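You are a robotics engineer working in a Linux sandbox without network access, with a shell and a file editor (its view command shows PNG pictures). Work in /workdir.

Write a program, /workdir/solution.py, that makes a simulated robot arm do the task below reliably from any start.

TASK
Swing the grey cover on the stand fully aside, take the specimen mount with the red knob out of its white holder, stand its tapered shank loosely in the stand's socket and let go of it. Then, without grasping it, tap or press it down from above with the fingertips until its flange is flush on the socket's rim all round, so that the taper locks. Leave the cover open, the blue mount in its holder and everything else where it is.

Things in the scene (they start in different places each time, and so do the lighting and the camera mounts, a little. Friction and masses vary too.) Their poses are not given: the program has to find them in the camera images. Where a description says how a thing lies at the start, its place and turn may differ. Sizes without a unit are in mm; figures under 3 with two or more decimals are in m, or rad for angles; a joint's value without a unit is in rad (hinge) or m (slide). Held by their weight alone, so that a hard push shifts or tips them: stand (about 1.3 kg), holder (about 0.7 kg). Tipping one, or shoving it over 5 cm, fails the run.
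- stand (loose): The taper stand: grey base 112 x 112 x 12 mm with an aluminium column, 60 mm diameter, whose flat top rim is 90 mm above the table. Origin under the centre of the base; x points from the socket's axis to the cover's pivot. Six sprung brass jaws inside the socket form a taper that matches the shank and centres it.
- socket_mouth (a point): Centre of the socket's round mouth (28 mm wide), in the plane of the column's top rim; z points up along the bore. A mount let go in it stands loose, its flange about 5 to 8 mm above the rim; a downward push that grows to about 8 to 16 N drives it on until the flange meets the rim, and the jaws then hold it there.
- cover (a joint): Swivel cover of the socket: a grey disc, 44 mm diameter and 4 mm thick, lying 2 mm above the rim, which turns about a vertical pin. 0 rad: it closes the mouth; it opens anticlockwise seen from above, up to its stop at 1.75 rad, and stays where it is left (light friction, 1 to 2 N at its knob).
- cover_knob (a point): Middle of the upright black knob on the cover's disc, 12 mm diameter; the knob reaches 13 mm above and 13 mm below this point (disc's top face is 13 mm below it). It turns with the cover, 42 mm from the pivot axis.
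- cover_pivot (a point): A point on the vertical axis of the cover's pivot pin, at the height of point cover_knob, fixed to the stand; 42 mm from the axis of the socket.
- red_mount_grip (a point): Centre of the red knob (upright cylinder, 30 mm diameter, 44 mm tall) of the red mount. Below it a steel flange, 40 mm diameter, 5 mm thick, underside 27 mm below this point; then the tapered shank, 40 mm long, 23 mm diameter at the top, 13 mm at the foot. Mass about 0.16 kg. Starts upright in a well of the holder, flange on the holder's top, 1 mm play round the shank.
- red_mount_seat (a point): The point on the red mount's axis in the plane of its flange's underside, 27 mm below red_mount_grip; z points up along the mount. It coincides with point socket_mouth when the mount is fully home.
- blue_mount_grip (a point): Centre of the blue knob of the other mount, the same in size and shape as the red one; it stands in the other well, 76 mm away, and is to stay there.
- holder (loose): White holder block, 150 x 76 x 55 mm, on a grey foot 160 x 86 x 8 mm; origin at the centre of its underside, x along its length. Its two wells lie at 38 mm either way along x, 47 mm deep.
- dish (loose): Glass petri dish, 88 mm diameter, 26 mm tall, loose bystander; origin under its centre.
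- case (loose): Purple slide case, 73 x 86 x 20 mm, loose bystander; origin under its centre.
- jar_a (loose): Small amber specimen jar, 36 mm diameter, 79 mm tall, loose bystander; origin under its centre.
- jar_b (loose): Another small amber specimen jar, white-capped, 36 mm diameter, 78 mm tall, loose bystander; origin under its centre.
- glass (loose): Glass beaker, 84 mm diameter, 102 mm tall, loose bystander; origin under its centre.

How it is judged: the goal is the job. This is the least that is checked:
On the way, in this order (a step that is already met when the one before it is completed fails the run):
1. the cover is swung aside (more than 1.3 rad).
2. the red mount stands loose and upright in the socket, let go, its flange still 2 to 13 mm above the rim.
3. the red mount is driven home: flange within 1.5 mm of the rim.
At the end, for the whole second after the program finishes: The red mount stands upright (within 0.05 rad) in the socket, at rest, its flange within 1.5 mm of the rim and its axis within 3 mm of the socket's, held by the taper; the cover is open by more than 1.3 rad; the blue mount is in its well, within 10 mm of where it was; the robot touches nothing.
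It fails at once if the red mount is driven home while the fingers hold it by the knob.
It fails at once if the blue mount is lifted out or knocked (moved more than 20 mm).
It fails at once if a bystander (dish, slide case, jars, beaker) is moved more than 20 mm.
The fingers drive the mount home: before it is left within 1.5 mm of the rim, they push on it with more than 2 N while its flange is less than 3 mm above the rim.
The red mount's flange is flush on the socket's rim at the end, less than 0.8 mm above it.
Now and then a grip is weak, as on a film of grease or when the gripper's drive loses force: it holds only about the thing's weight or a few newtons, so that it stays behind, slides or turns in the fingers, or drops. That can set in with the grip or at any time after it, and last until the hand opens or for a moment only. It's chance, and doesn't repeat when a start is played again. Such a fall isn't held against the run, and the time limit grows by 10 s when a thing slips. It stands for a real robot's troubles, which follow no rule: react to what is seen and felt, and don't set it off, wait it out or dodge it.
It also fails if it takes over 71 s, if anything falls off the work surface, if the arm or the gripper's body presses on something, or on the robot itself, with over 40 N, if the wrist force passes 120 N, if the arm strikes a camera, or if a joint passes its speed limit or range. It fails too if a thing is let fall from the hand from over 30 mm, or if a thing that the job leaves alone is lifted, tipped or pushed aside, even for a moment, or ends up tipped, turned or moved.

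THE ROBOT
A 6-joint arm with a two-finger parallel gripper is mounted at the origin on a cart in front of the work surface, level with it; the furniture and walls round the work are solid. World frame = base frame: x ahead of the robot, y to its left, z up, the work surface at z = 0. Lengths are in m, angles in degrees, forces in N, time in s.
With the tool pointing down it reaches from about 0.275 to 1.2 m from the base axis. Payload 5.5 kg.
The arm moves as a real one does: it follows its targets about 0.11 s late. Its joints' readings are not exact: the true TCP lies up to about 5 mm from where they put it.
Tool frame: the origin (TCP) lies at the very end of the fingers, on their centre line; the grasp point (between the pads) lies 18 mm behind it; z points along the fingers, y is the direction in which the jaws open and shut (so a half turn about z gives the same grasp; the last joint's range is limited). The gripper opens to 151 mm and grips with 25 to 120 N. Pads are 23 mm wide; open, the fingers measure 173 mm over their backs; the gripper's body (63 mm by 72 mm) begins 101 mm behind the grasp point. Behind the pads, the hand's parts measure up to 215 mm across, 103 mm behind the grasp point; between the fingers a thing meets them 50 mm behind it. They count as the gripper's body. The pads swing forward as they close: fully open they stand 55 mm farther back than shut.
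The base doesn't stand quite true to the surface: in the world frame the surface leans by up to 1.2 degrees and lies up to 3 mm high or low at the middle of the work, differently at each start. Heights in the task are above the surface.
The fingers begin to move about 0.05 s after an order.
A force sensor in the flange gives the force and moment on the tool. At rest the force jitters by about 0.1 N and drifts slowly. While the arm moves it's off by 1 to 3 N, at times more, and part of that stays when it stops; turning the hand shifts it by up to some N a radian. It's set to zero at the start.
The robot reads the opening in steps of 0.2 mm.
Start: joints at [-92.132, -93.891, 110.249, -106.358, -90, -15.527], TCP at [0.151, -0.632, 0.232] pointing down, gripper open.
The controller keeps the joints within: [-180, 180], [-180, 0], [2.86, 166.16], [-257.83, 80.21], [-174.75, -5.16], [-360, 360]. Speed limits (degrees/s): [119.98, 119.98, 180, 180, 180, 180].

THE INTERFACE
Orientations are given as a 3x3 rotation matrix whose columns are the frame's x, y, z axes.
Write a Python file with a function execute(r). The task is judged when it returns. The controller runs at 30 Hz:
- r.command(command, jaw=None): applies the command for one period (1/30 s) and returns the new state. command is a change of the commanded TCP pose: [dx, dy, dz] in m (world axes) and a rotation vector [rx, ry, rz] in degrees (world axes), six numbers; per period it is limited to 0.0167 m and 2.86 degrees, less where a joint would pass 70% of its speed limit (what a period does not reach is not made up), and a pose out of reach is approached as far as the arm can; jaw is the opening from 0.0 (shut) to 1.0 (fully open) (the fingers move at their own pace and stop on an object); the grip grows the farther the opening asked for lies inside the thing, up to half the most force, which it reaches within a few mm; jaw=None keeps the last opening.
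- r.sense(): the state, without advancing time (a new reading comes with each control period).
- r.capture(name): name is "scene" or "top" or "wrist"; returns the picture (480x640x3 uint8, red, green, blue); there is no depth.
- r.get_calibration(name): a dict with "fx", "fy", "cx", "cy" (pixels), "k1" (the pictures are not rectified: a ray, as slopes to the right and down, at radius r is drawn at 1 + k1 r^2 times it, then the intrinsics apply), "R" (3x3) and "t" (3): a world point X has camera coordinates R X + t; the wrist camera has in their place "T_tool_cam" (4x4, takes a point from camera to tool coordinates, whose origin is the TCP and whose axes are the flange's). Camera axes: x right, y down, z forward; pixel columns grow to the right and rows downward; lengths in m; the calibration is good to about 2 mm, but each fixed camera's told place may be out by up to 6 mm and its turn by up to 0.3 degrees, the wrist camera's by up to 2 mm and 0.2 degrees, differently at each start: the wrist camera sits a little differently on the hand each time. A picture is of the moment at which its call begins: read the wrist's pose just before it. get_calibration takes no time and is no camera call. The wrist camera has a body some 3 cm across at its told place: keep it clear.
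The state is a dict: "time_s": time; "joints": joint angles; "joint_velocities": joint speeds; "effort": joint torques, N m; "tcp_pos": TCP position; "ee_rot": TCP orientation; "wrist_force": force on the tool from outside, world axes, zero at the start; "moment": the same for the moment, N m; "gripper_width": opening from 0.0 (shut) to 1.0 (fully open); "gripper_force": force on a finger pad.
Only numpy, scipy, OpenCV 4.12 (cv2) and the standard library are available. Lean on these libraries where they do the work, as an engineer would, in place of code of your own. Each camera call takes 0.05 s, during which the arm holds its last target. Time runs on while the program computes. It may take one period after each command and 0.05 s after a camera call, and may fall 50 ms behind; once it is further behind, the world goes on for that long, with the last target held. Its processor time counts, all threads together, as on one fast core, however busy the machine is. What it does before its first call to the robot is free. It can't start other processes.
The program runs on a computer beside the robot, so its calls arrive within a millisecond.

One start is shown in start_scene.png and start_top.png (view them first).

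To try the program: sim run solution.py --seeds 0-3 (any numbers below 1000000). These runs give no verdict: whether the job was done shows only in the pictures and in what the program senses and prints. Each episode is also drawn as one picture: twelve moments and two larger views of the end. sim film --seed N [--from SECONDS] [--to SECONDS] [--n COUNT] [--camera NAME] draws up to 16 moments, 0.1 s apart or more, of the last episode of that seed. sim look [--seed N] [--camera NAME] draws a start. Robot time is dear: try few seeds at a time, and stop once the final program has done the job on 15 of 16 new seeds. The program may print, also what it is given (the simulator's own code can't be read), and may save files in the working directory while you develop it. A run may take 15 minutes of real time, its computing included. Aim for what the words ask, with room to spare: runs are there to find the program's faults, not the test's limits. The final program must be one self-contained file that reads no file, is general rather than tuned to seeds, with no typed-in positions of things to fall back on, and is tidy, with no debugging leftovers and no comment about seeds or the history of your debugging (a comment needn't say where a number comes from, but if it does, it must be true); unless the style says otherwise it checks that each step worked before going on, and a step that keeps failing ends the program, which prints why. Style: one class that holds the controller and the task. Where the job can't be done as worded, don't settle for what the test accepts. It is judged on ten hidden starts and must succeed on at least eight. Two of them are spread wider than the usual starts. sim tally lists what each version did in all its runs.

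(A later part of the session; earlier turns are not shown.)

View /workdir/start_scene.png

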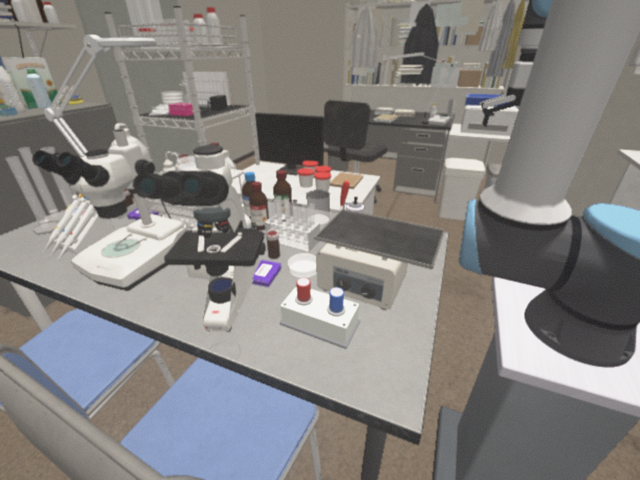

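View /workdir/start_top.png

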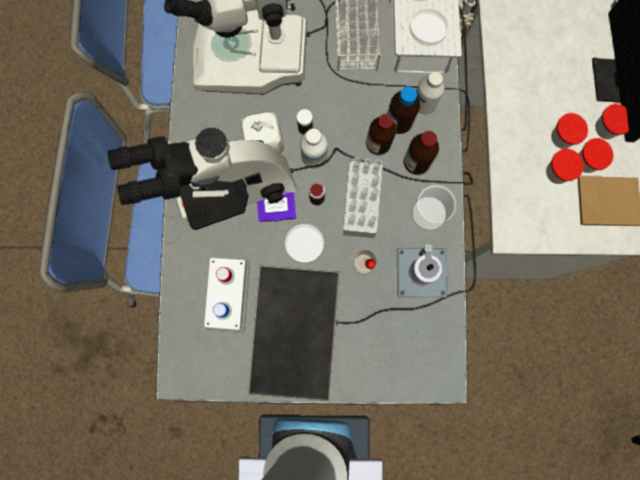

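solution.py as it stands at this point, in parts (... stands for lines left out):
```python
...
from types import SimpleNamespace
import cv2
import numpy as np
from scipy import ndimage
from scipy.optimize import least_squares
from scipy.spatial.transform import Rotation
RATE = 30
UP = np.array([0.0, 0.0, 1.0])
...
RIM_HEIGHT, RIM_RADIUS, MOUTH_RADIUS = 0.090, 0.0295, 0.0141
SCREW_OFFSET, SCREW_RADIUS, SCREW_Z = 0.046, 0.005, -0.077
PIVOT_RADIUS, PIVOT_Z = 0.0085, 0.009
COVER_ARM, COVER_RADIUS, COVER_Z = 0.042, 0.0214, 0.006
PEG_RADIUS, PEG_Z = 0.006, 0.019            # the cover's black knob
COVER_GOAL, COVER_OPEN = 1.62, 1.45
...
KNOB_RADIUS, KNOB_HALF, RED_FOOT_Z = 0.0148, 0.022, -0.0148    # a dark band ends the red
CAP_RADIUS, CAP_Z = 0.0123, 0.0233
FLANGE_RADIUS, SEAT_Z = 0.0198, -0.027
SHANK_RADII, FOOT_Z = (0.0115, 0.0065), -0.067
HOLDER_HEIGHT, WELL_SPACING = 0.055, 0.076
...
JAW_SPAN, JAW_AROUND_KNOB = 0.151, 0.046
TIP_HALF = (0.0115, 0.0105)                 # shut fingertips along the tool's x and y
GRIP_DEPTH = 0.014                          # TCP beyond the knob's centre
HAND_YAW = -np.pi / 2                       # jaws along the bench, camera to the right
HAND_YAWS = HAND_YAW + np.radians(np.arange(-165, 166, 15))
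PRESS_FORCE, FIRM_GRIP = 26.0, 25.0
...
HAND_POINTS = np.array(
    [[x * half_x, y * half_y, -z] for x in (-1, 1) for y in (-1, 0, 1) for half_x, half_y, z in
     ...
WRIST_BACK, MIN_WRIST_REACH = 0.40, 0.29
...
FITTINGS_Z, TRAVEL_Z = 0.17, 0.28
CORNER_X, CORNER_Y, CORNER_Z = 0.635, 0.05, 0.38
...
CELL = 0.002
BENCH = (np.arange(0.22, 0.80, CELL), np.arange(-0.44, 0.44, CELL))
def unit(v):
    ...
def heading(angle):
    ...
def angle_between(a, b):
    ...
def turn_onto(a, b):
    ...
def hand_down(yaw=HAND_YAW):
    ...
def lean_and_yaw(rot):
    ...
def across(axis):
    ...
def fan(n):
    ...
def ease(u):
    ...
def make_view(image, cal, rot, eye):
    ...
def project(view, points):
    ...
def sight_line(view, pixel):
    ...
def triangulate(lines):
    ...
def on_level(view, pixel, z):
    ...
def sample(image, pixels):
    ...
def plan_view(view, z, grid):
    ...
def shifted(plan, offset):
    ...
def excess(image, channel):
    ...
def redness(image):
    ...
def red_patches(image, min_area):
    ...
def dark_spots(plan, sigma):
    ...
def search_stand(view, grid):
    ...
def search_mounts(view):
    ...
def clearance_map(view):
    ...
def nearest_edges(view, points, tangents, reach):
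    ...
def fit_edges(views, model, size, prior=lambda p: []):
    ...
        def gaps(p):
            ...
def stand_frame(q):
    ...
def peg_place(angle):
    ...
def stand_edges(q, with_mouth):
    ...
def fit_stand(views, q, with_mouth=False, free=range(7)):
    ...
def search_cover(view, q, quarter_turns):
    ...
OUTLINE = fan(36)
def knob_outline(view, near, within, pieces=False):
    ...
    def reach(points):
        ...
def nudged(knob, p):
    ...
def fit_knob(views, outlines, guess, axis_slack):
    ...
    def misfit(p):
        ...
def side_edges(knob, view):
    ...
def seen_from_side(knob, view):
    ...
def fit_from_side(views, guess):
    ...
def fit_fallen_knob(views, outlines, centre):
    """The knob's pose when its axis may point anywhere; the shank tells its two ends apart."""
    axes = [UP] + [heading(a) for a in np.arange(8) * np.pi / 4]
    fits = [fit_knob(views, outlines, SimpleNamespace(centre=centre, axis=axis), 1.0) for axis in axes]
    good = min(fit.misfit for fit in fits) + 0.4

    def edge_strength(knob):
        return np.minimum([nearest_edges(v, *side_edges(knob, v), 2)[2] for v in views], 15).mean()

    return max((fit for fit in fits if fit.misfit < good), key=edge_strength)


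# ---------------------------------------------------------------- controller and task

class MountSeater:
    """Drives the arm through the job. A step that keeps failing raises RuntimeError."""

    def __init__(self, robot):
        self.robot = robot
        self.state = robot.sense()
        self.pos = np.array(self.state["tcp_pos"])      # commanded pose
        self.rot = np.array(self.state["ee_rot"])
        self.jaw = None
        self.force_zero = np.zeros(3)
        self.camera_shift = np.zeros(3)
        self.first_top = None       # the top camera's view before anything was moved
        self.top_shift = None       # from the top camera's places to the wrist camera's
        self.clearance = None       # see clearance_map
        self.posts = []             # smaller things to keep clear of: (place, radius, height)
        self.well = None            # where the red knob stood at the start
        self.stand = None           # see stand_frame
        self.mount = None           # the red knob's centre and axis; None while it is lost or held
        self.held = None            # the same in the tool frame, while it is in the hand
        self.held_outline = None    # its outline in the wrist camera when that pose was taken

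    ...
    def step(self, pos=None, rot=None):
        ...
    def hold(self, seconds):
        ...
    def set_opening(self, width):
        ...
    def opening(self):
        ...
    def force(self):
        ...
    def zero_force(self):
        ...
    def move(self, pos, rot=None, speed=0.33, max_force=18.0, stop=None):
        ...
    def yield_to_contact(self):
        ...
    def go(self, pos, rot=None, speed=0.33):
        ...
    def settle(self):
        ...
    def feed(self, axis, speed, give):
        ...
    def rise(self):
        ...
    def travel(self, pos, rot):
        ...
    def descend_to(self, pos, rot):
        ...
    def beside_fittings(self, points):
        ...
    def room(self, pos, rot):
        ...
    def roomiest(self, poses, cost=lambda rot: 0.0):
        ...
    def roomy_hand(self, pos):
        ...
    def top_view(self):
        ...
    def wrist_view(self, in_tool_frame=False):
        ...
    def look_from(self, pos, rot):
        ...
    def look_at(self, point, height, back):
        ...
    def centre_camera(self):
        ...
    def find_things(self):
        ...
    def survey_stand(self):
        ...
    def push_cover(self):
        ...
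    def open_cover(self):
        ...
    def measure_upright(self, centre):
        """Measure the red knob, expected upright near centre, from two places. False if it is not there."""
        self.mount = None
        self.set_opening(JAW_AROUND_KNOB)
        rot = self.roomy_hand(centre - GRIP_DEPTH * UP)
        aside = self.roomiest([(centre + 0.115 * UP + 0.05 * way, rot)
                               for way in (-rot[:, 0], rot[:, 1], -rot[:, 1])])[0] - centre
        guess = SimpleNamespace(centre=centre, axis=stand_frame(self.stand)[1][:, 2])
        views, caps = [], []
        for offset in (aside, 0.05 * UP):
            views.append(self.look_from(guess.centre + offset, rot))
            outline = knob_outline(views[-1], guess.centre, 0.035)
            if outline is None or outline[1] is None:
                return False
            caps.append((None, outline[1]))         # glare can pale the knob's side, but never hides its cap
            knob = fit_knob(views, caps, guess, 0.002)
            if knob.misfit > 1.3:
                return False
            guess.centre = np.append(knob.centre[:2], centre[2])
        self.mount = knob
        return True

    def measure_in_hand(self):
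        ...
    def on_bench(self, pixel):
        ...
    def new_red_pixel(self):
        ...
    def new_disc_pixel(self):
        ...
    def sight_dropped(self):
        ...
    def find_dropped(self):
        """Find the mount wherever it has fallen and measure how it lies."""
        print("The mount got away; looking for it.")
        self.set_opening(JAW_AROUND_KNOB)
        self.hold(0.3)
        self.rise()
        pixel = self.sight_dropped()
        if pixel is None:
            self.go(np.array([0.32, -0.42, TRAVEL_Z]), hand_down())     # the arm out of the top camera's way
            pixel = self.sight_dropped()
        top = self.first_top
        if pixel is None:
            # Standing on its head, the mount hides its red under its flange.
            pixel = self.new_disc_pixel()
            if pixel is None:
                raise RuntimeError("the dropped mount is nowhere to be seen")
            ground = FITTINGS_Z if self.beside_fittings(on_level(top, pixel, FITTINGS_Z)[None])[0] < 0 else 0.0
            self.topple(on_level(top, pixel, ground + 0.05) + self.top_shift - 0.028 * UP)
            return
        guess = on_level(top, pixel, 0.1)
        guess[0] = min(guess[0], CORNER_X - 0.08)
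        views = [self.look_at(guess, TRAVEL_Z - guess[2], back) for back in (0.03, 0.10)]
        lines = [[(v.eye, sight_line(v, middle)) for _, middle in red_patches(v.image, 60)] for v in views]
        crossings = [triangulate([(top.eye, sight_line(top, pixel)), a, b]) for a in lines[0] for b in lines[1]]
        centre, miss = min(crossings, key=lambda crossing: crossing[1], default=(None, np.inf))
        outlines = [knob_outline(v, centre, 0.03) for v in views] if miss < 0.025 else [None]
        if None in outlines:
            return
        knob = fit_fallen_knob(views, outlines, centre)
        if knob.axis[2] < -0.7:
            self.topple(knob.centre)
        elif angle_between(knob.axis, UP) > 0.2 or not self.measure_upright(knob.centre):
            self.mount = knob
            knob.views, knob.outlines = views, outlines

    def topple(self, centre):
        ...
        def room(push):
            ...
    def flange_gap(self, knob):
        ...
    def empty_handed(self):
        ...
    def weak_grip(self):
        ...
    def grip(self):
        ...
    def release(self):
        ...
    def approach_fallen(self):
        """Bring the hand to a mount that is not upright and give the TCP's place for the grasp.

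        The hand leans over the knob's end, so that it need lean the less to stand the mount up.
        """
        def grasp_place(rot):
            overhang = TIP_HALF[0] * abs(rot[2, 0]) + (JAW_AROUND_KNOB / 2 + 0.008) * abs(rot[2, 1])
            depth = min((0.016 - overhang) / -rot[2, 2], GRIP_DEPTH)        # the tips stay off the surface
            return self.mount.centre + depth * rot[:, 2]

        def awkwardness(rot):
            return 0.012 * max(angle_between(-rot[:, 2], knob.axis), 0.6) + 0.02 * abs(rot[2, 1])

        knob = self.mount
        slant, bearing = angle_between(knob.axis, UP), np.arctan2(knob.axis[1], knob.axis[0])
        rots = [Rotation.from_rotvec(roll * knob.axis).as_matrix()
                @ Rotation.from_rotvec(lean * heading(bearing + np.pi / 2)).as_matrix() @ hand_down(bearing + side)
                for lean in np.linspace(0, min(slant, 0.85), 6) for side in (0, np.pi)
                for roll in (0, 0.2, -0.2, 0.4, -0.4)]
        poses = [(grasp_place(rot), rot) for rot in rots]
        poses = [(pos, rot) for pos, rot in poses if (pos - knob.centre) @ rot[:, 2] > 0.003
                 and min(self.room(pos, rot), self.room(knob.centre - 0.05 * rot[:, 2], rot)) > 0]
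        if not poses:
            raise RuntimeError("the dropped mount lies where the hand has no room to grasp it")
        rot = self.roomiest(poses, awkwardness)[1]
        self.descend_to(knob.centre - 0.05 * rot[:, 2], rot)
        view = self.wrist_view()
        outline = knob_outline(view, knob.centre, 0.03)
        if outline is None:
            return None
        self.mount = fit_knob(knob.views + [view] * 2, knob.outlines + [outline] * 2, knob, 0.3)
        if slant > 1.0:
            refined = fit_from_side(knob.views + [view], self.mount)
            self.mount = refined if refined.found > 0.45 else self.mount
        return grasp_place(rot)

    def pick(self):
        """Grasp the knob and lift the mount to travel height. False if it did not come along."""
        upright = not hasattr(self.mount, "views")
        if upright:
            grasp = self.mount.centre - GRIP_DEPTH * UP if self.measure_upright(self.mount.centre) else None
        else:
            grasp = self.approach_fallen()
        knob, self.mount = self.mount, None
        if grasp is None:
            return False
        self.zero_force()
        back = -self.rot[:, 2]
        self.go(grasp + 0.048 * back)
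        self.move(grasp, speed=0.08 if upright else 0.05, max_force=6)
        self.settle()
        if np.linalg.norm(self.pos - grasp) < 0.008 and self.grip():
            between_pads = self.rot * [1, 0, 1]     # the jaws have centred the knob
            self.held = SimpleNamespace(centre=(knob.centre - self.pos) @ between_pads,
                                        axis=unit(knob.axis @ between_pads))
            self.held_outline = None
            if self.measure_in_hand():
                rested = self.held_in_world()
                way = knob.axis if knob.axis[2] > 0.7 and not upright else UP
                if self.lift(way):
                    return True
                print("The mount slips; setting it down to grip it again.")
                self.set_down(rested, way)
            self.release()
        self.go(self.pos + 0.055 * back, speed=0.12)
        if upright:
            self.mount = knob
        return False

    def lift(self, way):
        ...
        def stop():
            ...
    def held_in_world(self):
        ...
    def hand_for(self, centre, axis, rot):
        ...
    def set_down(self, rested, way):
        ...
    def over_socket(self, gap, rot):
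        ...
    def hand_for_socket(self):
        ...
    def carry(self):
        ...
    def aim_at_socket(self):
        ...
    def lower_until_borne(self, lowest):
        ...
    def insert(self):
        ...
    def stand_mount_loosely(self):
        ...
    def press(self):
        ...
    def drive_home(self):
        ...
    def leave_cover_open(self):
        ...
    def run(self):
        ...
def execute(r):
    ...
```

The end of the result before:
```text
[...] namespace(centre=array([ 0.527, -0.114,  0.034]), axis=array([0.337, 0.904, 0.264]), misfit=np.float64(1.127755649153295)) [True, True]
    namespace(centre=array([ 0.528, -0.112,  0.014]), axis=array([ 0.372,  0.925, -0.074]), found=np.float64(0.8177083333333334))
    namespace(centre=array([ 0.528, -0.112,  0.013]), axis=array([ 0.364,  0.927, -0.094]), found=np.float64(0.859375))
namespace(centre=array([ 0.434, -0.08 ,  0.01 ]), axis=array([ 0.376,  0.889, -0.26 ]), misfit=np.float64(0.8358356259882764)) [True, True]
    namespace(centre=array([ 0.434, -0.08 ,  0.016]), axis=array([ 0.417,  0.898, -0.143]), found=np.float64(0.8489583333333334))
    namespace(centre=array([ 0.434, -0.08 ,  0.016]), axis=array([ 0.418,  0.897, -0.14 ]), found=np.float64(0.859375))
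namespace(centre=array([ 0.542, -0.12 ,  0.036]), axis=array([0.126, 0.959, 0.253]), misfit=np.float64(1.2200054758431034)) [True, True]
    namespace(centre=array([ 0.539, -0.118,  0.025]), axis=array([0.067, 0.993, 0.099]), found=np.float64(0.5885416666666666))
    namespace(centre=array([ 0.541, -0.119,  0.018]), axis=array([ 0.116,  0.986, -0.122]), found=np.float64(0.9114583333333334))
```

```bash
cd /workdir; python3 - <<'E'
s=open('solution.py').read()
def rep(a,b):
    global s
    assert s.count(a)==1,(s.count(a),a)
    s=s.replace(a,b)
def between(a,b,new):
    global s
    i=s.index(a);j=s.index(b,i);s=s[:i]+new+s[j:]
between("    good = min(fit.misfit","# ---------------------------------------------------------------- controller",'''    best = min(fits, key=lambda fit: fit.misfit)
    if abs(best.axis[2]) > 0.6:
        return best
    level = unit(best.axis * [1, 1, 0])
    guesses = [fit_knob(views, outlines, SimpleNamespace(centre=best.centre, axis=way * level), 0.01) for way in (1, -1)]
    return max((fit_from_side(views, guess) for guess in guesses + [best]), key=lambda fit: fit.found)


''')
rep("""            self.mount = knob
            knob.views, knob.outlines = views, outlines
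""","""            self.mount, self.fallen_views = knob, views
""")
between("        outline = knob_outline(view, knob.centre, 0.03)\n","    def pick(",'''        views = self.fallen_views + [view]
        if slant > 0.9:
            self.mount = fit_from_side(views, knob)
            return grasp_place(rot) if self.mount.found > 0.45 else None
        outlines = [knob_outline(v, knob.centre, 0.03) for v in views]
        if None in outlines:
            return None
        self.mount = fit_knob(views, outlines, knob, 0.3)
        return grasp_place(rot)

''')
rep('upright = not hasattr(self.mount, "views")','upright = self.fallen_views is None')
rep("        knob, self.mount = self.mount, None\n","        knob, self.mount, self.fallen_views = self.mount, None, None\n")
rep("        self.held = None            #","        self.fallen_views = None    # wrist views of the mount, while it is known not to be upright\n        self.held = None            #")
open('solution.py','w').write(s)
E
cat solution.py; awk 'length>120' solution.py
```

```text
"""Open the stand's cover, stand the red mount in the socket and press it home.

The top camera finds the things roughly, the wrist camera measures them, and the
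force sensor guards every approach. Lengths are in m, angles in rad, forces in N.
"""
from types import SimpleNamespace

import cv2
import numpy as np
from scipy import ndimage
from scipy.optimize import least_squares
from scipy.spatial.transform import Rotation

RATE = 30
UP = np.array([0.0, 0.0, 1.0])

# The stand, with its radii as they appear in pictures; heights count from its rim.
RIM_HEIGHT, RIM_RADIUS, MOUTH_RADIUS = 0.090, 0.0295, 0.0141
SCREW_OFFSET, SCREW_RADIUS, SCREW_Z = 0.046, 0.005, -0.077
PIVOT_RADIUS, PIVOT_Z = 0.0085, 0.009
COVER_ARM, COVER_RADIUS, COVER_Z = 0.042, 0.0214, 0.006
PEG_RADIUS, PEG_Z = 0.006, 0.019            # the cover's black knob
COVER_GOAL, COVER_OPEN = 1.62, 1.45

# The mount; heights count from the centre of its knob.
KNOB_RADIUS, KNOB_HALF, RED_FOOT_Z = 0.0148, 0.022, -0.0148    # a dark band ends the red
CAP_RADIUS, CAP_Z = 0.0123, 0.0233
FLANGE_RADIUS, SEAT_Z = 0.0198, -0.027
SHANK_RADII, FOOT_Z = (0.0115, 0.0065), -0.067
HOLDER_HEIGHT, WELL_SPACING = 0.055, 0.076

# The hand.
JAW_SPAN, JAW_AROUND_KNOB = 0.151, 0.046
TIP_HALF = (0.0115, 0.0105)                 # shut fingertips along the tool's x and y
GRIP_DEPTH = 0.014                          # TCP beyond the knob's centre
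HAND_YAW = -np.pi / 2                       # jaws along the bench, camera to the right
HAND_YAWS = HAND_YAW + np.radians(np.arange(-165, 166, 15))
PRESS_FORCE, FIRM_GRIP = 26.0, 25.0
# Points on the hand's outside, in the tool frame: fingers, links, body, wrist and camera.
HAND_POINTS = np.array(
    [[x * half_x, y * half_y, -z] for x in (-1, 1) for y in (-1, 0, 1) for half_x, half_y, z in
     ((0.012, 0.036, 0.025), (0.022, 0.06, 0.05), (0.022, 0.06, 0.085), (0.032, 0.055, 0.12), (0.036, 0.04, 0.145),
      (0.036, 0.04, 0.17), (0.036, 0.04, 0.22), (0.05, 0.05, 0.30))] + [[0.1, y, -0.22] for y in (-0.02, 0.02)])
WRIST_BACK, MIN_WRIST_REACH = 0.40, 0.29

# Room on the bench: the hand keeps above or beside the fittings and out of the microscopes' corner.
FITTINGS_Z, TRAVEL_Z = 0.17, 0.28
CORNER_X, CORNER_Y, CORNER_Z = 0.635, 0.05, 0.38

# Grid on which pictures are redrawn as plan views.
CELL = 0.002
BENCH = (np.arange(0.22, 0.80, CELL), np.arange(-0.44, 0.44, CELL))


# ---------------------------------------------------------------- geometry

def unit(v):
    return v / np.linalg.norm(v, axis=-1, keepdims=True)


def heading(angle):
    return np.array([np.cos(angle), np.sin(angle), 0.0])


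def angle_between(a, b):
    return np.arctan2(np.linalg.norm(np.cross(a, b)), np.dot(a, b))


def turn_onto(a, b):
    """The shortest rotation that takes direction a to direction b."""
    return Rotation.align_vectors([b], [a])[0].as_matrix()


def hand_down(yaw=HAND_YAW):
    """Tool orientation with the fingers down and the camera towards yaw."""
    return np.column_stack([heading(yaw), heading(yaw - np.pi / 2), -UP])


def lean_and_yaw(rot):
    """Split a tool orientation into a lean (rotation vector) and a yaw within half a turn of HAND_YAW."""
    lean = Rotation.from_matrix(turn_onto(-UP, rot[:, 2]))
    x = lean.inv().apply(rot[:, 0])
    return np.append(lean.as_rotvec(), HAND_YAW + (np.arctan2(x[1], x[0]) - HAND_YAW + np.pi) % (2 * np.pi) - np.pi)


def across(axis):
    """Two unit vectors square to axis and to each other."""
    u = unit(np.cross(axis, [0.13, 0.97, 0.21] if abs(axis[1]) < 0.8 else [1.0, 0.0, 0.0]))
    return np.array([u, np.cross(axis, u)])


def fan(n):
    a = np.arange(n) * 2 * np.pi / n
    return np.column_stack([np.cos(a), np.sin(a)])


def ease(u):
    return u * u * (3 - 2 * u)


# ---------------------------------------------------------------- cameras

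def make_view(image, cal, rot, eye):
    """A picture with its camera; rot turns world directions into camera directions."""
    return SimpleNamespace(image=image, rot=rot, eye=eye, k1=cal["k1"],
                           focal=np.array([cal["fx"], cal["fy"]]),
                           centre=np.array([cal["cx"], cal["cy"]]))


def project(view, points):
    c = (points - view.eye) @ view.rot.T
    xy = c[..., :2] / c[..., 2:]
    r2 = np.minimum((xy ** 2).sum(-1, keepdims=True), 1.5)
    return xy * (1 + view.k1 * r2) * view.focal + view.centre


def sight_line(view, pixel):
    drawn = xy = (pixel - view.centre) / view.focal
    for _ in range(8):
        xy = drawn / (1 + view.k1 * xy @ xy)
    return unit(np.append(xy, 1.0) @ view.rot)


def triangulate(lines):
    """The point nearest to all (origin, direction) lines, and its greatest distance from one."""
    flat = [np.eye(3) - np.outer(d, d) for _, d in lines]
    point = np.linalg.lstsq(np.vstack(flat), np.concatenate([m @ o for m, (o, _) in zip(flat, lines)]))[0]
    return point, max(np.linalg.norm(m @ (point - o)) for m, (o, _) in zip(flat, lines))


def on_level(view, pixel, z):
    line = sight_line(view, pixel)
    return view.eye + line * (z - view.eye[2]) / line[2]


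def sample(image, pixels):
    return cv2.remap(image, pixels.astype(np.float32), None, cv2.INTER_LINEAR,
                     borderMode=cv2.BORDER_REPLICATE).astype(np.float32)


def plan_view(view, z, grid):
    """The picture redrawn on the level plane at height z: rows along x, columns along y."""
    x, y = np.meshgrid(*grid, indexing="ij")
    return sample(view.image, project(view, np.stack([x, y, np.full_like(x, z)], -1)))


def shifted(plan, offset):
    """For each cell, the plan's value at the given offset from it."""
    warp = np.float32([[1, 0, -offset[1] / CELL], [0, 1, -offset[0] / CELL]])
    return cv2.warpAffine(plan, warp, plan.shape[::-1])


def excess(image, channel):
    """By how much one colour channel exceeds the two others."""
    image = image.astype(np.float32)
    return image[..., channel] - np.maximum(image[..., channel - 1], image[..., channel - 2])


def redness(image):
    """Excess of red that leaves out browns, yellows and purples, yet keeps a red paled by glare."""
    r, g, b = np.moveaxis(image.astype(np.float32), 2, 0)
    return r - g - np.maximum(g - b, b - g - 8).clip(0)


def red_patches(image, min_area):
    """Masks and middles of the picture's red patches."""
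    red = redness(image)
    count, labels, stats, _ = cv2.connectedComponentsWithStats(np.uint8((red > 11) & (red > 0.12 * image[..., 0])))
    return [(labels == k, stats[k, :2] + (stats[k, 2:4] - 1) / 2)
            for k in range(1, count) if stats[k, cv2.CC_STAT_AREA] >= min_area]


# ---------------------------------------------------------------- rough search

def dark_spots(plan, sigma):
    """Strength of round dark spots: the smaller curvature of the brightness."""
    g = cv2.GaussianBlur(np.log(plan.mean(2) + 20), (0, 0), sigma)
    xx, yy, xy = (cv2.Sobel(g, -1, *order) for order in ((2, 0), (0, 2), (1, 1)))
    return np.maximum((xx + yy) / 2 - np.hypot((xx - yy) / 2, xy), 0) * sigma ** 2


def search_stand(view, grid):
    """Mouth and yaw (up to quarter turns) from the four screws round the black knob."""
    screws = dark_spots(plan_view(view, RIM_HEIGHT + SCREW_Z, grid), 1.5)
    screws = np.sqrt(ndimage.maximum_filter(screws / (screws + 0.25), 2))
    peg = dark_spots(plan_view(view, RIM_HEIGHT + PEG_Z, grid), 2.5)
    peg = np.sqrt(ndimage.maximum_filter(np.minimum(peg, 0.6), 15))
    yaws = np.radians(np.arange(-45, 45, 3))
    corners = np.radians([45, 135, 225, 315])
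    score = peg * np.array([sum(shifted(screws, np.sqrt(2) * SCREW_OFFSET * heading(yaw + c))
                                for c in corners) for yaw in yaws])
    k, i, j = np.unravel_index(score.argmax(), score.shape)
    return np.array([grid[0][i], grid[1][j], RIM_HEIGHT]), yaws[k]


def search_mounts(view):
    """Centres of the red and the blue knob: two rings one well apart. None if there are none."""
    z = HOLDER_HEIGHT - SEAT_Z
    plan = plan_view(view, z + KNOB_HALF, BENCH)
    r = np.hypot(*(np.indices((31, 31)) - 15)) * CELL
    ring, core, outside = (r > 0.011) & (r < 0.018), r < 0.008, (r > 0.024) & (r < 0.030)
    kernel = ring / ring.sum() - core / core.sum() - outside / outside.sum()
    red, blue = (np.maximum(cv2.filter2D(np.clip((excess(plan, c) - 12) / 35, 0, 1), -1, kernel), 0)
                 for c in (0, 2))
    cells = np.stack(np.meshgrid(*BENCH, [z], indexing="ij"), -1)[:, :, 0]
    one_well_off = abs(np.hypot(*(np.indices((81, 81)) - 40)) * CELL - WELL_SPACING) < CELL
    score = red * cv2.dilate(blue, np.uint8(one_well_off))
    if score.max() < 0.05:
        return None
    red_knob = cells.reshape(-1, 3)[score.argmax()]
    blue *= np.linalg.norm(cells - red_knob, axis=2) < 1.2 * WELL_SPACING
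    return red_knob, cells.reshape(-1, 3)[blue.argmax()]


def clearance_map(view):
    """Distance to the tall fittings, which are the bench's large black areas."""
    grey = plan_view(view, FITTINGS_Z, BENCH).max(2)
    tall = ndimage.binary_opening(grey < 0.62 * np.median(grey[20:-60, 80:-80]), iterations=4)
    return (ndimage.distance_transform_edt(~tall) - ndimage.distance_transform_edt(tall)) * CELL


# ---------------------------------------------------------------- fitting models to edges

def nearest_edges(view, points, tangents, reach):
    """For each model point: the picture's best edge within reach pixels, its normal and strength."""
    pixels = project(view, points)
    normals = unit(project(view, points + 1e-4 * tangents) - pixels) @ [[0, 1], [-1, 0]]
    steps = np.arange(-reach - 1, reach + 1.01, 0.25)
    profile = sample(view.image.astype(np.float32), pixels[:, None] + steps[:, None] * normals[:, None])
    slope = 4 * np.linalg.norm(ndimage.gaussian_filter1d(profile, 2.5, axis=1, order=1), axis=2)
    best = (slope * np.exp(-0.5 * (steps / reach) ** 2)).argmax(1)
    return pixels + steps[best, None] * normals, normals, slope.max(1)


def fit_edges(views, model, size, prior=lambda p: []):
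    """Parameters, sought from zero, that lay model(p, view) = (points, tangents) on the views' edges.

    Also tells, for each view and point, whether an edge was found there.
    """
    p = np.zeros(size)
    for reach in (6, 4, 2.5, 1.5):
        edges = [nearest_edges(v, *model(p, v), reach) for v in views]

        def gaps(p):
            return [((project(v, model(p, v)[0]) - at) * normal).sum(1) for v, (at, normal, _) in zip(views, edges)]

        p = least_squares(lambda p: np.concatenate(gaps(p) + [prior(p)]), p,
                          loss="cauchy", f_scale=reach / 4, max_nfev=8).x
    return p, (np.abs(gaps(p)) < 0.9) & (np.array([strength for *_, strength in edges]) > 4)


# ---------------------------------------------------------------- the stand's pose

def stand_frame(q):
    """Origin (the mouth) and axes for q = x, y, z, two leans, yaw, cover angle."""
    return q[:3], (Rotation.from_rotvec([q[3], q[4], 0]) * Rotation.from_rotvec(q[5] * UP)).as_matrix()


def peg_place(angle):
    """Middle of the cover's knob in the stand's frame."""
    return COVER_ARM * (heading(0) - heading(angle)) + PEG_Z * UP


def stand_edges(q, with_mouth):
    """Points on the stand's round edges, their tangents and the names of their edges."""
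    peg = peg_place(q[6])[:2]
    circles = [("screw", SCREW_OFFSET * np.array([a, b]), SCREW_Z, SCREW_RADIUS, 16)
               for a in (-1, 1) for b in (-1, 1)]
    circles += [("rim", (0, 0), 0, RIM_RADIUS, 48), ("cover", peg, COVER_Z, COVER_RADIUS, 40),
                ("pivot", (COVER_ARM, 0), PIVOT_Z, PIVOT_RADIUS, 24)]
    if with_mouth:
        circles.append(("mouth", (0, 0), 0, MOUTH_RADIUS, 32))
    points = np.vstack([np.column_stack([c + r * fan(n), np.full(n, z)]) for _, c, z, r, n in circles])
    tangents = np.vstack([fan(n) @ [[0, 1, 0], [-1, 0, 0]] for *_, n in circles])
    names = np.concatenate([[name] * n for name, *_, n in circles])
    origin, axes = stand_frame(q)
    return origin + points @ axes.T, tangents @ axes.T, names


def fit_stand(views, q, with_mouth=False, free=range(7)):
    """Refine the free parts of q on the edges in the views. Also gives the share found of each edge."""
    basis = np.diag([0.001] * 3 + [0.02] * 4)[list(free)]
    p, found = fit_edges(views, lambda p, _: stand_edges(q + p @ basis, with_mouth)[:2], len(basis),
                         prior=lambda p: (q + p @ basis)[3:5] / 0.02)
    names = stand_edges(q, with_mouth)[2]
    return q + p @ basis, {str(name): found[:, names == name].mean() for name in set(names)}


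def search_cover(view, q, quarter_turns):
    """The q, among all cover angles and the given turns of the base, with the blackest knob."""
    grey = cv2.GaussianBlur(view.image.max(2).astype(np.float32), (0, 0), 3)
    angles = np.linspace(-0.05, 1.8, 75)
    guesses = []
    for k in quarter_turns:
        guess = q + np.eye(7)[5] * k * np.pi / 2
        origin, axes = stand_frame(guess)
        pegs = origin + np.array([peg_place(a) for a in angles]) @ axes.T
        guess[6] = angles[sample(grey, project(view, pegs)[None]).argmin()]
        guesses.append(guess)
    return guesses


# ---------------------------------------------------------------- the mount's pose

OUTLINE = fan(36)


def knob_outline(view, near, within, pieces=False):
    """How far the red knob, and the steel cap inside it, reach in each OUTLINE direction.

    Takes the red patch nearest to the point near, or with pieces all patches within the given
    distance of it; None if there is none within that distance.
    """
    scale = view.focal[0] / np.linalg.norm(near - view.eye)
    patches = [(np.linalg.norm(middle - project(view, near)) / scale, mask)
               for mask, middle in red_patches(view.image, (0.08 if pieces else 0.3) * (KNOB_RADIUS * scale) ** 2)]
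    masks = [mask for gap, mask in sorted(patches, key=lambda patch: patch[0]) if gap < within]
    if not masks:
        return None
    blob, strength = np.any(masks, axis=0) if pieces else masks[0], redness(view.image)
    mask = cv2.dilate(np.uint8(blob), None)
    x, y, w, h = cv2.boundingRect(mask)
    zoom = 4
    red = cv2.resize((strength * mask)[y:y + h, x:x + w], None, fx=zoom, fy=zoom)
    red = red > min(45, 0.6 * np.percentile(strength[blob], 30))
    hull = cv2.convexHull(cv2.findNonZero(np.uint8(red)))
    inside = cv2.fillConvexPoly(np.zeros(red.shape, np.uint8), hull, 1) > 0
    labels, count = ndimage.label(ndimage.binary_opening(inside & ~red, iterations=2 * zoom))

    def reach(points):
        return (((points[:, 0] + 0.5) / zoom - 0.5 + [x, y]) @ OUTLINE.T).max(0)

    cap = None
    if count:
        hole = labels == 1 + np.bincount(labels.ravel())[1:].argmax()
        if hole.sum() > 0.2 * inside.sum():
            hole = ndimage.binary_dilation(hole, iterations=2 * zoom, mask=~red & inside)
            cap = reach(cv2.convexHull(cv2.findNonZero(np.uint8(hole))))
    return reach(hull), cap


def nudged(knob, p):
    """The knob's centre and axis, shifted by p[:3] mm and tilted by p[3:] degrees."""
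< truncated lines 344-778 >
... None:
            self.go(np.array([0.32, -0.42, TRAVEL_Z]), hand_down())     # the arm out of the top camera's way
            pixel = self.sight_dropped()
        top = self.first_top
        if pixel is None:
            # Standing on its head, the mount hides its red under its flange.
            pixel = self.new_disc_pixel()
            if pixel is None:
                raise RuntimeError("the dropped mount is nowhere to be seen")
            ground = FITTINGS_Z if self.beside_fittings(on_level(top, pixel, FITTINGS_Z)[None])[0] < 0 else 0.0
            self.topple(on_level(top, pixel, ground + 0.05) + self.top_shift - 0.028 * UP)
            return
        guess = on_level(top, pixel, 0.1)
        guess[0] = min(guess[0], CORNER_X - 0.08)
        views = [self.look_at(guess, TRAVEL_Z - guess[2], back) for back in (0.03, 0.10)]
        lines = [[(v.eye, sight_line(v, middle)) for _, middle in red_patches(v.image, 60)] for v in views]
        crossings = [triangulate([(top.eye, sight_line(top, pixel)), a, b]) for a in lines[0] for b in lines[1]]
        centre, miss = min(crossings, key=lambda crossing: crossing[1], default=(None, np.inf))
        outlines = [knob_outline(v, centre, 0.03) for v in views] if miss < 0.025 else [None]
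        if None in outlines:
            return
        knob = fit_fallen_knob(views, outlines, centre)
        if knob.axis[2] < -0.7:
            self.topple(knob.centre)
        elif angle_between(knob.axis, UP) > 0.2 or not self.measure_upright(knob.centre):
            self.mount, self.fallen_views = knob, views

    def topple(self, centre):
        """Push over a mount that stands on its head, so that its knob can be grasped."""
        print("The mount stands on its head; pushing it over.")
        self.set_opening(0.0)
        shank, middle = centre + 0.05 * UP, (self.stand[:3] + self.well) / 2
        pushes = [(way, turn_onto(UP, UP + lean * heading(np.pi / 2)) @ hand_down())
                  for way in (heading(0), heading(np.pi)) for lean in (0, 0.4, -0.4)]

        def room(push):
            return min(self.room(shank + reach * push[0], push[1]) for reach in (-0.04, 0.025))

        way, rot = max(pushes, key=lambda push: min(room(push), 0.015) + 0.02 * push[0] @ (middle - centre))
        if room((way, rot)) < 0:
            raise RuntimeError("the dropped mount stands on its head where the hand has no room")
        self.descend_to(shank - 0.04 * way, rot)
        self.move(shank + 0.025 * way, speed=0.1, max_force=6)

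    def flange_gap(self, knob):
        """Height over the rim of the flange under this knob; infinite unless it is in the socket."""
        origin, axes = stand_frame(self.stand)
        seat = (knob.centre + SEAT_Z * knob.axis - origin) @ axes
        return seat[2] if np.hypot(*seat[:2]) < 0.006 and angle_between(knob.axis, UP) < 0.2 else np.inf

    # ---- moving the mount

    def empty_handed(self):
        return self.opening() < 0.02

    def weak_grip(self):
        return self.empty_handed() or self.state["gripper_force"] < FIRM_GRIP

    def grip(self):
        """Close on the knob, again if the grip feels weak. False if it does not get firm."""
        for _ in range(3):
            for width in np.linspace(JAW_AROUND_KNOB, 0.02, 14):
                self.set_opening(width)
                self.step()
            self.set_opening(0.0)
            self.hold(0.2)
            if not self.weak_grip():
                return True
            self.release()
        return False

    def release(self):
        for width in np.linspace(self.opening(), self.opening() + 0.005, 6):
            self.set_opening(width)
            self.step()
        self.set_opening(JAW_AROUND_KNOB)
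        self.hold(0.25)
        self.held = None

    def approach_fallen(self):
        """Bring the hand to a mount that is not upright and give the TCP's place for the grasp.

        The hand leans over the knob's end, so that it need lean the less to stand the mount up.
        """
        def grasp_place(rot):
            overhang = TIP_HALF[0] * abs(rot[2, 0]) + (JAW_AROUND_KNOB / 2 + 0.008) * abs(rot[2, 1])
            depth = min((0.016 - overhang) / -rot[2, 2], GRIP_DEPTH)        # the tips stay off the surface
            return self.mount.centre + depth * rot[:, 2]

        def awkwardness(rot):
            return 0.012 * max(angle_between(-rot[:, 2], knob.axis), 0.6) + 0.02 * abs(rot[2, 1])

        knob = self.mount
        slant, bearing = angle_between(knob.axis, UP), np.arctan2(knob.axis[1], knob.axis[0])
        rots = [Rotation.from_rotvec(roll * knob.axis).as_matrix()
                @ Rotation.from_rotvec(lean * heading(bearing + np.pi / 2)).as_matrix() @ hand_down(bearing + side)
                for lean in np.linspace(0, min(slant, 0.85), 6) for side in (0, np.pi)
                for roll in (0, 0.2, -0.2, 0.4, -0.4)]
        poses = [(grasp_place(rot), rot) for rot in rots]
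        poses = [(pos, rot) for pos, rot in poses if (pos - knob.centre) @ rot[:, 2] > 0.003
                 and min(self.room(pos, rot), self.room(knob.centre - 0.05 * rot[:, 2], rot)) > 0]
        if not poses:
            raise RuntimeError("the dropped mount lies where the hand has no room to grasp it")
        rot = self.roomiest(poses, awkwardness)[1]
        self.descend_to(knob.centre - 0.05 * rot[:, 2], rot)
        view = self.wrist_view()
        views = self.fallen_views + [view]
        if slant > 0.9:
            self.mount = fit_from_side(views, knob)
            return grasp_place(rot) if self.mount.found > 0.45 else None
        outlines = [knob_outline(v, knob.centre, 0.03) for v in views]
        if None in outlines:
            return None
        self.mount = fit_knob(views, outlines, knob, 0.3)
        return grasp_place(rot)

    def pick(self):
        """Grasp the knob and lift the mount to travel height. False if it did not come along."""
        upright = self.fallen_views is None
        if upright:
            grasp = self.mount.centre - GRIP_DEPTH * UP if self.measure_upright(self.mount.centre) else None
        else:
            grasp = self.approach_fallen()
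        knob, self.mount, self.fallen_views = self.mount, None, None
        if grasp is None:
            return False
        self.zero_force()
        back = -self.rot[:, 2]
        self.go(grasp + 0.048 * back)
        self.move(grasp, speed=0.08 if upright else 0.05, max_force=6)
        self.settle()
        if np.linalg.norm(self.pos - grasp) < 0.008 and self.grip():
            between_pads = self.rot * [1, 0, 1]     # the jaws have centred the knob
            self.held = SimpleNamespace(centre=(knob.centre - self.pos) @ between_pads,
                                        axis=unit(knob.axis @ between_pads))
            self.held_outline = None
            if self.measure_in_hand():
                rested = self.held_in_world()
                way = knob.axis if knob.axis[2] > 0.7 and not upright else UP
                if self.lift(way):
                    return True
                print("The mount slips; setting it down to grip it again.")
                self.set_down(rested, way)
            self.release()
        self.go(self.pos + 0.055 * back, speed=0.12)
        if upright:
            self.mount = knob
        return False

    def lift(self, way):
        """Lift the mount free, then to travel height. False as soon as it is felt or seen to slip."""
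        def stop():
            return self.weak_grip() or self.force() @ way < -10

        gripped, free = self.held, self.pos + 0.03 * way
        for pos, speed in ((free, 0.1), (np.append(free[:2], TRAVEL_Z), 0.3)):
            if not (self.move(pos, speed=speed, stop=stop) and self.measure_in_hand()):
                return False
            if np.linalg.norm(self.held.centre - gripped.centre) > 0.003 or angle_between(self.held.axis, gripped.axis) > 0.1:
                return False
        return True

    def held_in_world(self):
        pos, rot = self.state["tcp_pos"], self.state["ee_rot"]
        return SimpleNamespace(centre=pos + rot @ self.held.centre, axis=rot @ self.held.axis)

    def hand_for(self, centre, axis, rot):
        """The hand's pose, near rot, that gives the held knob this centre and axis."""
        rot = turn_onto(rot @ self.held.axis, axis) @ rot
        return centre - rot @ self.held.centre, rot

    def set_down(self, rested, way):
        """Take a slipping mount back to the pose in which it rested, as long as it is in the hand."""
        for height, speed in ((0.05, 0.3), (0.002, 0.08)):
            if self.measure_in_hand() and (self.held_in_world().centre - rested.centre) @ way > height:
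                pos, rot = self.hand_for(rested.centre + height * way, rested.axis, self.rot)
                if angle_between(rot[:, 2], self.rot[:, 2]) > 0.2:      # it has swung: just lower it
                    pos, rot = self.pos + rested.centre + height * way - self.held_in_world().centre, None
                self.move(pos, rot, speed=speed, max_force=7, stop=self.empty_handed)
                self.hold(0.15)

    def over_socket(self, gap, rot):
        """The hand's pose, near rot, that has the held mount upright with its flange gap above the rim."""
        origin, axes = stand_frame(self.stand)
        return self.hand_for(origin + (gap - SEAT_Z) * axes[:, 2], axes[:, 2], rot)

    def hand_for_socket(self):
        return self.roomiest([self.over_socket(0.006, hand_down(yaw)) for yaw in HAND_YAWS])[1]

    def carry(self):
        """Carry the mount to above the socket. False if it was dropped."""
        pos, rot = self.over_socket(0.075, self.hand_for_socket())
        for goal in (np.append(pos[:2], TRAVEL_Z), pos):
            if not self.move(goal, rot, stop=self.empty_handed):
                if self.empty_handed():
                    return False
                raise RuntimeError("the carried mount ran into something")
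        return True

    def aim_at_socket(self):
        """Correct the stand's place by what the camera sees of it past the held mount."""
        q, seen = fit_stand([self.wrist_view()], self.stand, with_mouth=True, free=(0, 1, 5))
        if min(seen["rim"], seen["screw"]) > 0.25:
            self.stand = q

    def lower_until_borne(self, lowest):
        """Sink the mount, letting the taper centre it, until the socket takes its weight."""
        axis, borne = stand_frame(self.stand)[1][:, 2], 0
        for _ in range(4 * RATE):
            push = self.force() @ axis
            sideways = np.linalg.norm(self.force() - push * axis)
            borne = borne + 1 if push > 1.6 + 0.6 * max(sideways - 1, 0) else 0
            if borne == 2:
                self.yield_to_contact()
            if borne == 2 or (self.pos - lowest) @ axis < 0:
                return
            self.feed(axis, np.interp(sideways, [1.2, 3.0], [0.011, 0.002]), 0.001)

    def insert(self):
        """Stand the held mount in the socket, let go of it and measure how it stands."""
        for _ in range(3):
            self.settle()
            self.aim_at_socket()
            if not self.measure_in_hand():
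                return
            rot = self.hand_for_socket()
            self.go(*self.over_socket(0.05, rot))
            self.settle()
            self.zero_force()
            if not self.measure_in_hand():
                return
            self.move(*self.over_socket(0.018, rot), speed=0.045, max_force=3.5)
            self.lower_until_borne(self.over_socket(0.0055, rot)[0])
            self.hold(0.15)
            if not self.measure_in_hand() or self.flange_gap(self.held_in_world()) < 0.014:
                self.release()
                self.go(self.pos - 0.05 * self.rot[:, 2], speed=0.12)
                self.measure_upright(self.stand[:3] + (0.006 - SEAT_Z) * UP)
                return
            print("The shank did not go in; trying again.")
            self.go(self.pos + 0.03 * UP, speed=0.08)
            self.go(*self.over_socket(0.075, self.rot))
        raise RuntimeError("the shank does not go into the socket")

    def stand_mount_loosely(self):
        for _ in range(8):
            if self.mount is None:
                self.find_dropped()
            elif self.pick() and self.carry():
                self.insert()
            if self.mount is not None and 0.0027 < self.flange_gap(self.mount) < 0.014:
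                return
        raise RuntimeError("the mount could not be stood loosely in the socket")

    # ---- driving it home

    def press(self):
        """Press on the knob with the shut fingertips. True if it stood firm under the full force."""
        axis = stand_frame(self.stand)[1][:, 2]
        top = self.mount.centre + CAP_Z * self.mount.axis
        self.set_opening(0.0)
        self.go(top + 0.02 * axis)
        self.hold(0.2)
        self.go(top + 0.005 * axis, speed=0.06)
        self.settle()
        self.zero_force()
        heights = []                # of the TCP, while the push is near its full force
        while len(heights) < 10 and (top - self.pos) @ axis < 0.02:
            push = self.force() @ axis
            if push > PRESS_FORCE - 5:
                heights.append(self.state["tcp_pos"] @ axis)
            self.feed(axis, np.clip(0.0004 * (PRESS_FORCE - push), -0.004, 0.007), 0.0005)
        self.move(top + 0.02 * axis, speed=0.06, max_force=np.inf)
        return len(heights) == 10 and np.ptp(heights) < 0.0004

    def drive_home(self):
        for _ in range(3):
            firm = self.press()
            if not self.measure_upright(self.mount.centre):
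                raise RuntimeError("the mount is not upright in the socket after pressing")
            if firm and self.flange_gap(self.mount) < 0.0026:
                return
        raise RuntimeError("the flange does not come down on the rim")

    def leave_cover_open(self):
        """Look at the cover once more, as a falling mount may have knocked it."""
        self.set_opening(0.0)
        for _ in range(3):
            view = self.look_at(self.stand[:3], 0.13, 0.06)
            self.stand = search_cover(view, self.stand, [0])[0]
            if self.stand[6] > COVER_OPEN - 0.05:
                return
            self.push_cover()
        raise RuntimeError("the cover does not stay open")

    def run(self):
        self.find_things()
        self.open_cover()
        self.stand_mount_loosely()
        self.drive_home()
        self.leave_cover_open()
        print("The mount is home and the cover is open.")


def execute(r):
    cv2.setNumThreads(1)
    try:
        MountSeater(r).run()
    except RuntimeError as reason:
        print("Giving up:", reason)
    guesses = [fit_knob(views, outlines, SimpleNamespace(centre=best.centre, axis=way * level), 0.01) for way in (1, -1)]
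            if np.linalg.norm(self.held.centre - gripped.centre) > 0.003 or angle_between(self.held.axis, gripped.axis) > 0.1:
```

```bash
cd /workdir; python3 - <<'E'
s=open('solution.py').read()
def rep(a,b):
    global s
    assert s.count(a)==1,(s.count(a),a)
    s=s.replace(a,b)
rep("[0.13, 0.97, 0.21] if abs(axis[1]) < 0.8 else [1.0, 0.0, 0.0]","np.eye(3)[np.abs(axis).argmin()]")
rep("self.go(np.array([0.32, -0.42, TRAVEL_Z]), hand_down())     # the arm out of the top camera's way","self.go(PARKED, hand_down())")
rep("CORNER_Z = 0.635, 0.05, 0.38\n","CORNER_Z = 0.635, 0.05, 0.38\nPARKED = np.array([0.32, -0.42, TRAVEL_Z])  # here the arm is out of the top camera's way\n")
rep("SimpleNamespace(centre=best.centre, axis=way * level), 0.01) for way in (1, -1)]","SimpleNamespace(centre=best.centre, axis=axis), 0.01)\n               for axis in (level, -level)]")
rep("""            if np.linalg.norm(self.held.centre - gripped.centre) > 0.003 or angle_between(self.held.axis, gripped.axis) > 0.1:
""","""            slid = np.linalg.norm(self.held.centre - gripped.centre)
            if slid > 0.003 or angle_between(self.held.axis, gripped.axis) > 0.1:
""")
rep("1.62, 1.45","1.62, 1.42")
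rep("        view = self.wrist_view()\n        views = self.fallen_views + [view]\n","        views = self.fallen_views + [self.wrist_view()]\n")
open('solution.py','w').write(s)
E
for s in $(seq 100 259); do f=$(sim look --seed $s --camera top | awk '{print $2}'); mv $f tops/$s.png; done
cat > t7.py <<'E'
import pickle,glob,os
from solution import *
import solution as S
cal=pickle.load(open('d/cal1.pk','rb'))['top'];R=cal['R'];rows=[];ims={}
for f in sorted(glob.glob('tops/*.png')):
    s=int(os.path.basename(f)[:-4]);im=cv2.imread(f);v=make_view(im[...,::-1].copy(),cal,R,-R.T@cal['t'])
    m,yaw=search_stand(v,BENCH);k=search_mounts(v)
    c=clearance_map(v);i,j=np.unravel_index(c[:190,140:300].argmin(),(190,160))
    lab,_=ndimage.label(c<0);pl=np.argwhere(lab==lab[i,j+140]);off=np.array([.433-BENCH[0][0]-pl[:,0].mean()*CELL,.027-BENCH[1][0]-pl[:,1].mean()*CELL,0])
    if k is None: print(s,'NO MOUNTS');continue
    rows.append((s,*(m+off)[:2],yaw,*(k[0]+off)[:2],np.linalg.norm(k[0]-k[1]),len(pl)))
    p=project(v,m).astype(int);q=project(v,k[0]+.02*UP).astype(int)
    ims[s]=np.hstack([im[p[1]-30:p[1]+30,p[0]-30:p[0]+30],im[q[1]-30:q[1]+30,q[0]-15:q[0]+15]])
a=np.array(rows);np.set_printoptions(precision=3,suppress=True,linewidth=150);print(a.min(0),a.max(0),sep='\n')
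L=a[a[:,2]>0];Rr=a[a[:,2]<0]
for n,t,key in(('L stand far',L,-L[:,1]-.03*L[:,3]),('L stand near plate',L,L[:,2]+.04*L[:,3]),('R stand near',Rr,-Rr[:,2]),('L red far',Rr,-Rr[:,4]),('L red near plate',Rr,Rr[:,5]),('R red near plate',L,-L[:,5]),('yaw',a,-abs(a[:,3])),('close',a,np.hypot(a[:,4],a[:,5]))): print(n,t[key.argsort()[:3]],sep='\n')
I=list(ims.values());I+=[I[0]*0]*(-len(I)%20);cv2.imwrite('m.png',np.vstack([np.hstack(I[i:i+20]) for i in range(0,len(I),20)]))
E
python3 t7.py
```

View /workdir/m.png

```text
[   1.       0.342   -0.279   -0.262    0.332   -0.293    0.072 8798.   ]
[ 259.       0.589    0.266    0.471    0.606    0.281    0.077 9652.   ]
L stand far
[[ 181.       0.589    0.17     0.157    0.435   -0.186    0.075 9564.   ]
 [ 168.       0.574    0.214    0.314    0.332   -0.242    0.075 9572.   ]
 [ 256.       0.565    0.173    0.105    0.401   -0.241    0.075 9574.   ]]
L stand near plate
[[  10.       0.444    0.178   -0.157    0.438   -0.128    0.074 9038.   ]
 [ 164.       0.544    0.18    -0.157    0.376   -0.23     0.075 9463.   ]
 [ 181.       0.589    0.17     0.157    0.435   -0.186    0.075 9564.   ]]
R stand near
[[ 162.       0.404   -0.133    0.314    0.466    0.261    0.075 8998.   ]
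 [ 236.       0.409   -0.135    0.314    0.583    0.211    0.074 9113.   ]
 [ 191.       0.46    -0.14     0.052    0.372    0.198    0.074 9097.   ]]
L red far
[[ 183.       0.434   -0.183   -0.262    0.598    0.269    0.074 9349.   ]
 [ 236.       0.409   -0.135    0.314    0.583    0.211    0.074 9113.   ]
 [ 244.       0.465   -0.23     0.209    0.573    0.186    0.074 9016.   ]]
L red near plate
[[ 156.       0.492   -0.249   -0.209    0.51     0.173    0.075 9175.   ]
 [ 161.       0.429   -0.232   -0.052    0.489    0.18     0.075 9385.   ]
 [   5.       0.417   -0.146   -0.052    0.387    0.184    0.074 9118.   ]]
R red near plate
[[  10.       0.444    0.178   -0.157    0.438   -0.128    0.074 9038.   ]
 [ 202.       0.532    0.238    0.262    0.426   -0.138    0.074 9386.   ]
 [ 186.       0.403    0.252    0.314    0.445   -0.162    0.075 9063.   ]]
yaw
[[   1.       0.456   -0.227    0.471    0.416    0.273    0.076 9526.   ]
 [ 126.       0.461    0.255    0.471    0.469   -0.273    0.076 9522.   ]
 [ 142.       0.392   -0.258    0.471    0.426    0.206    0.076 9524.   ]]
close
[[ 168.       0.574    0.214    0.314    0.332   -0.242    0.075 9572.   ]
 [ 191.       0.46    -0.14     0.052    0.372    0.198    0.074 9097.   ]
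 [ 200.       0.37     0.221   -0.157    0.36    -0.229    0.076 9433.   ]]
```

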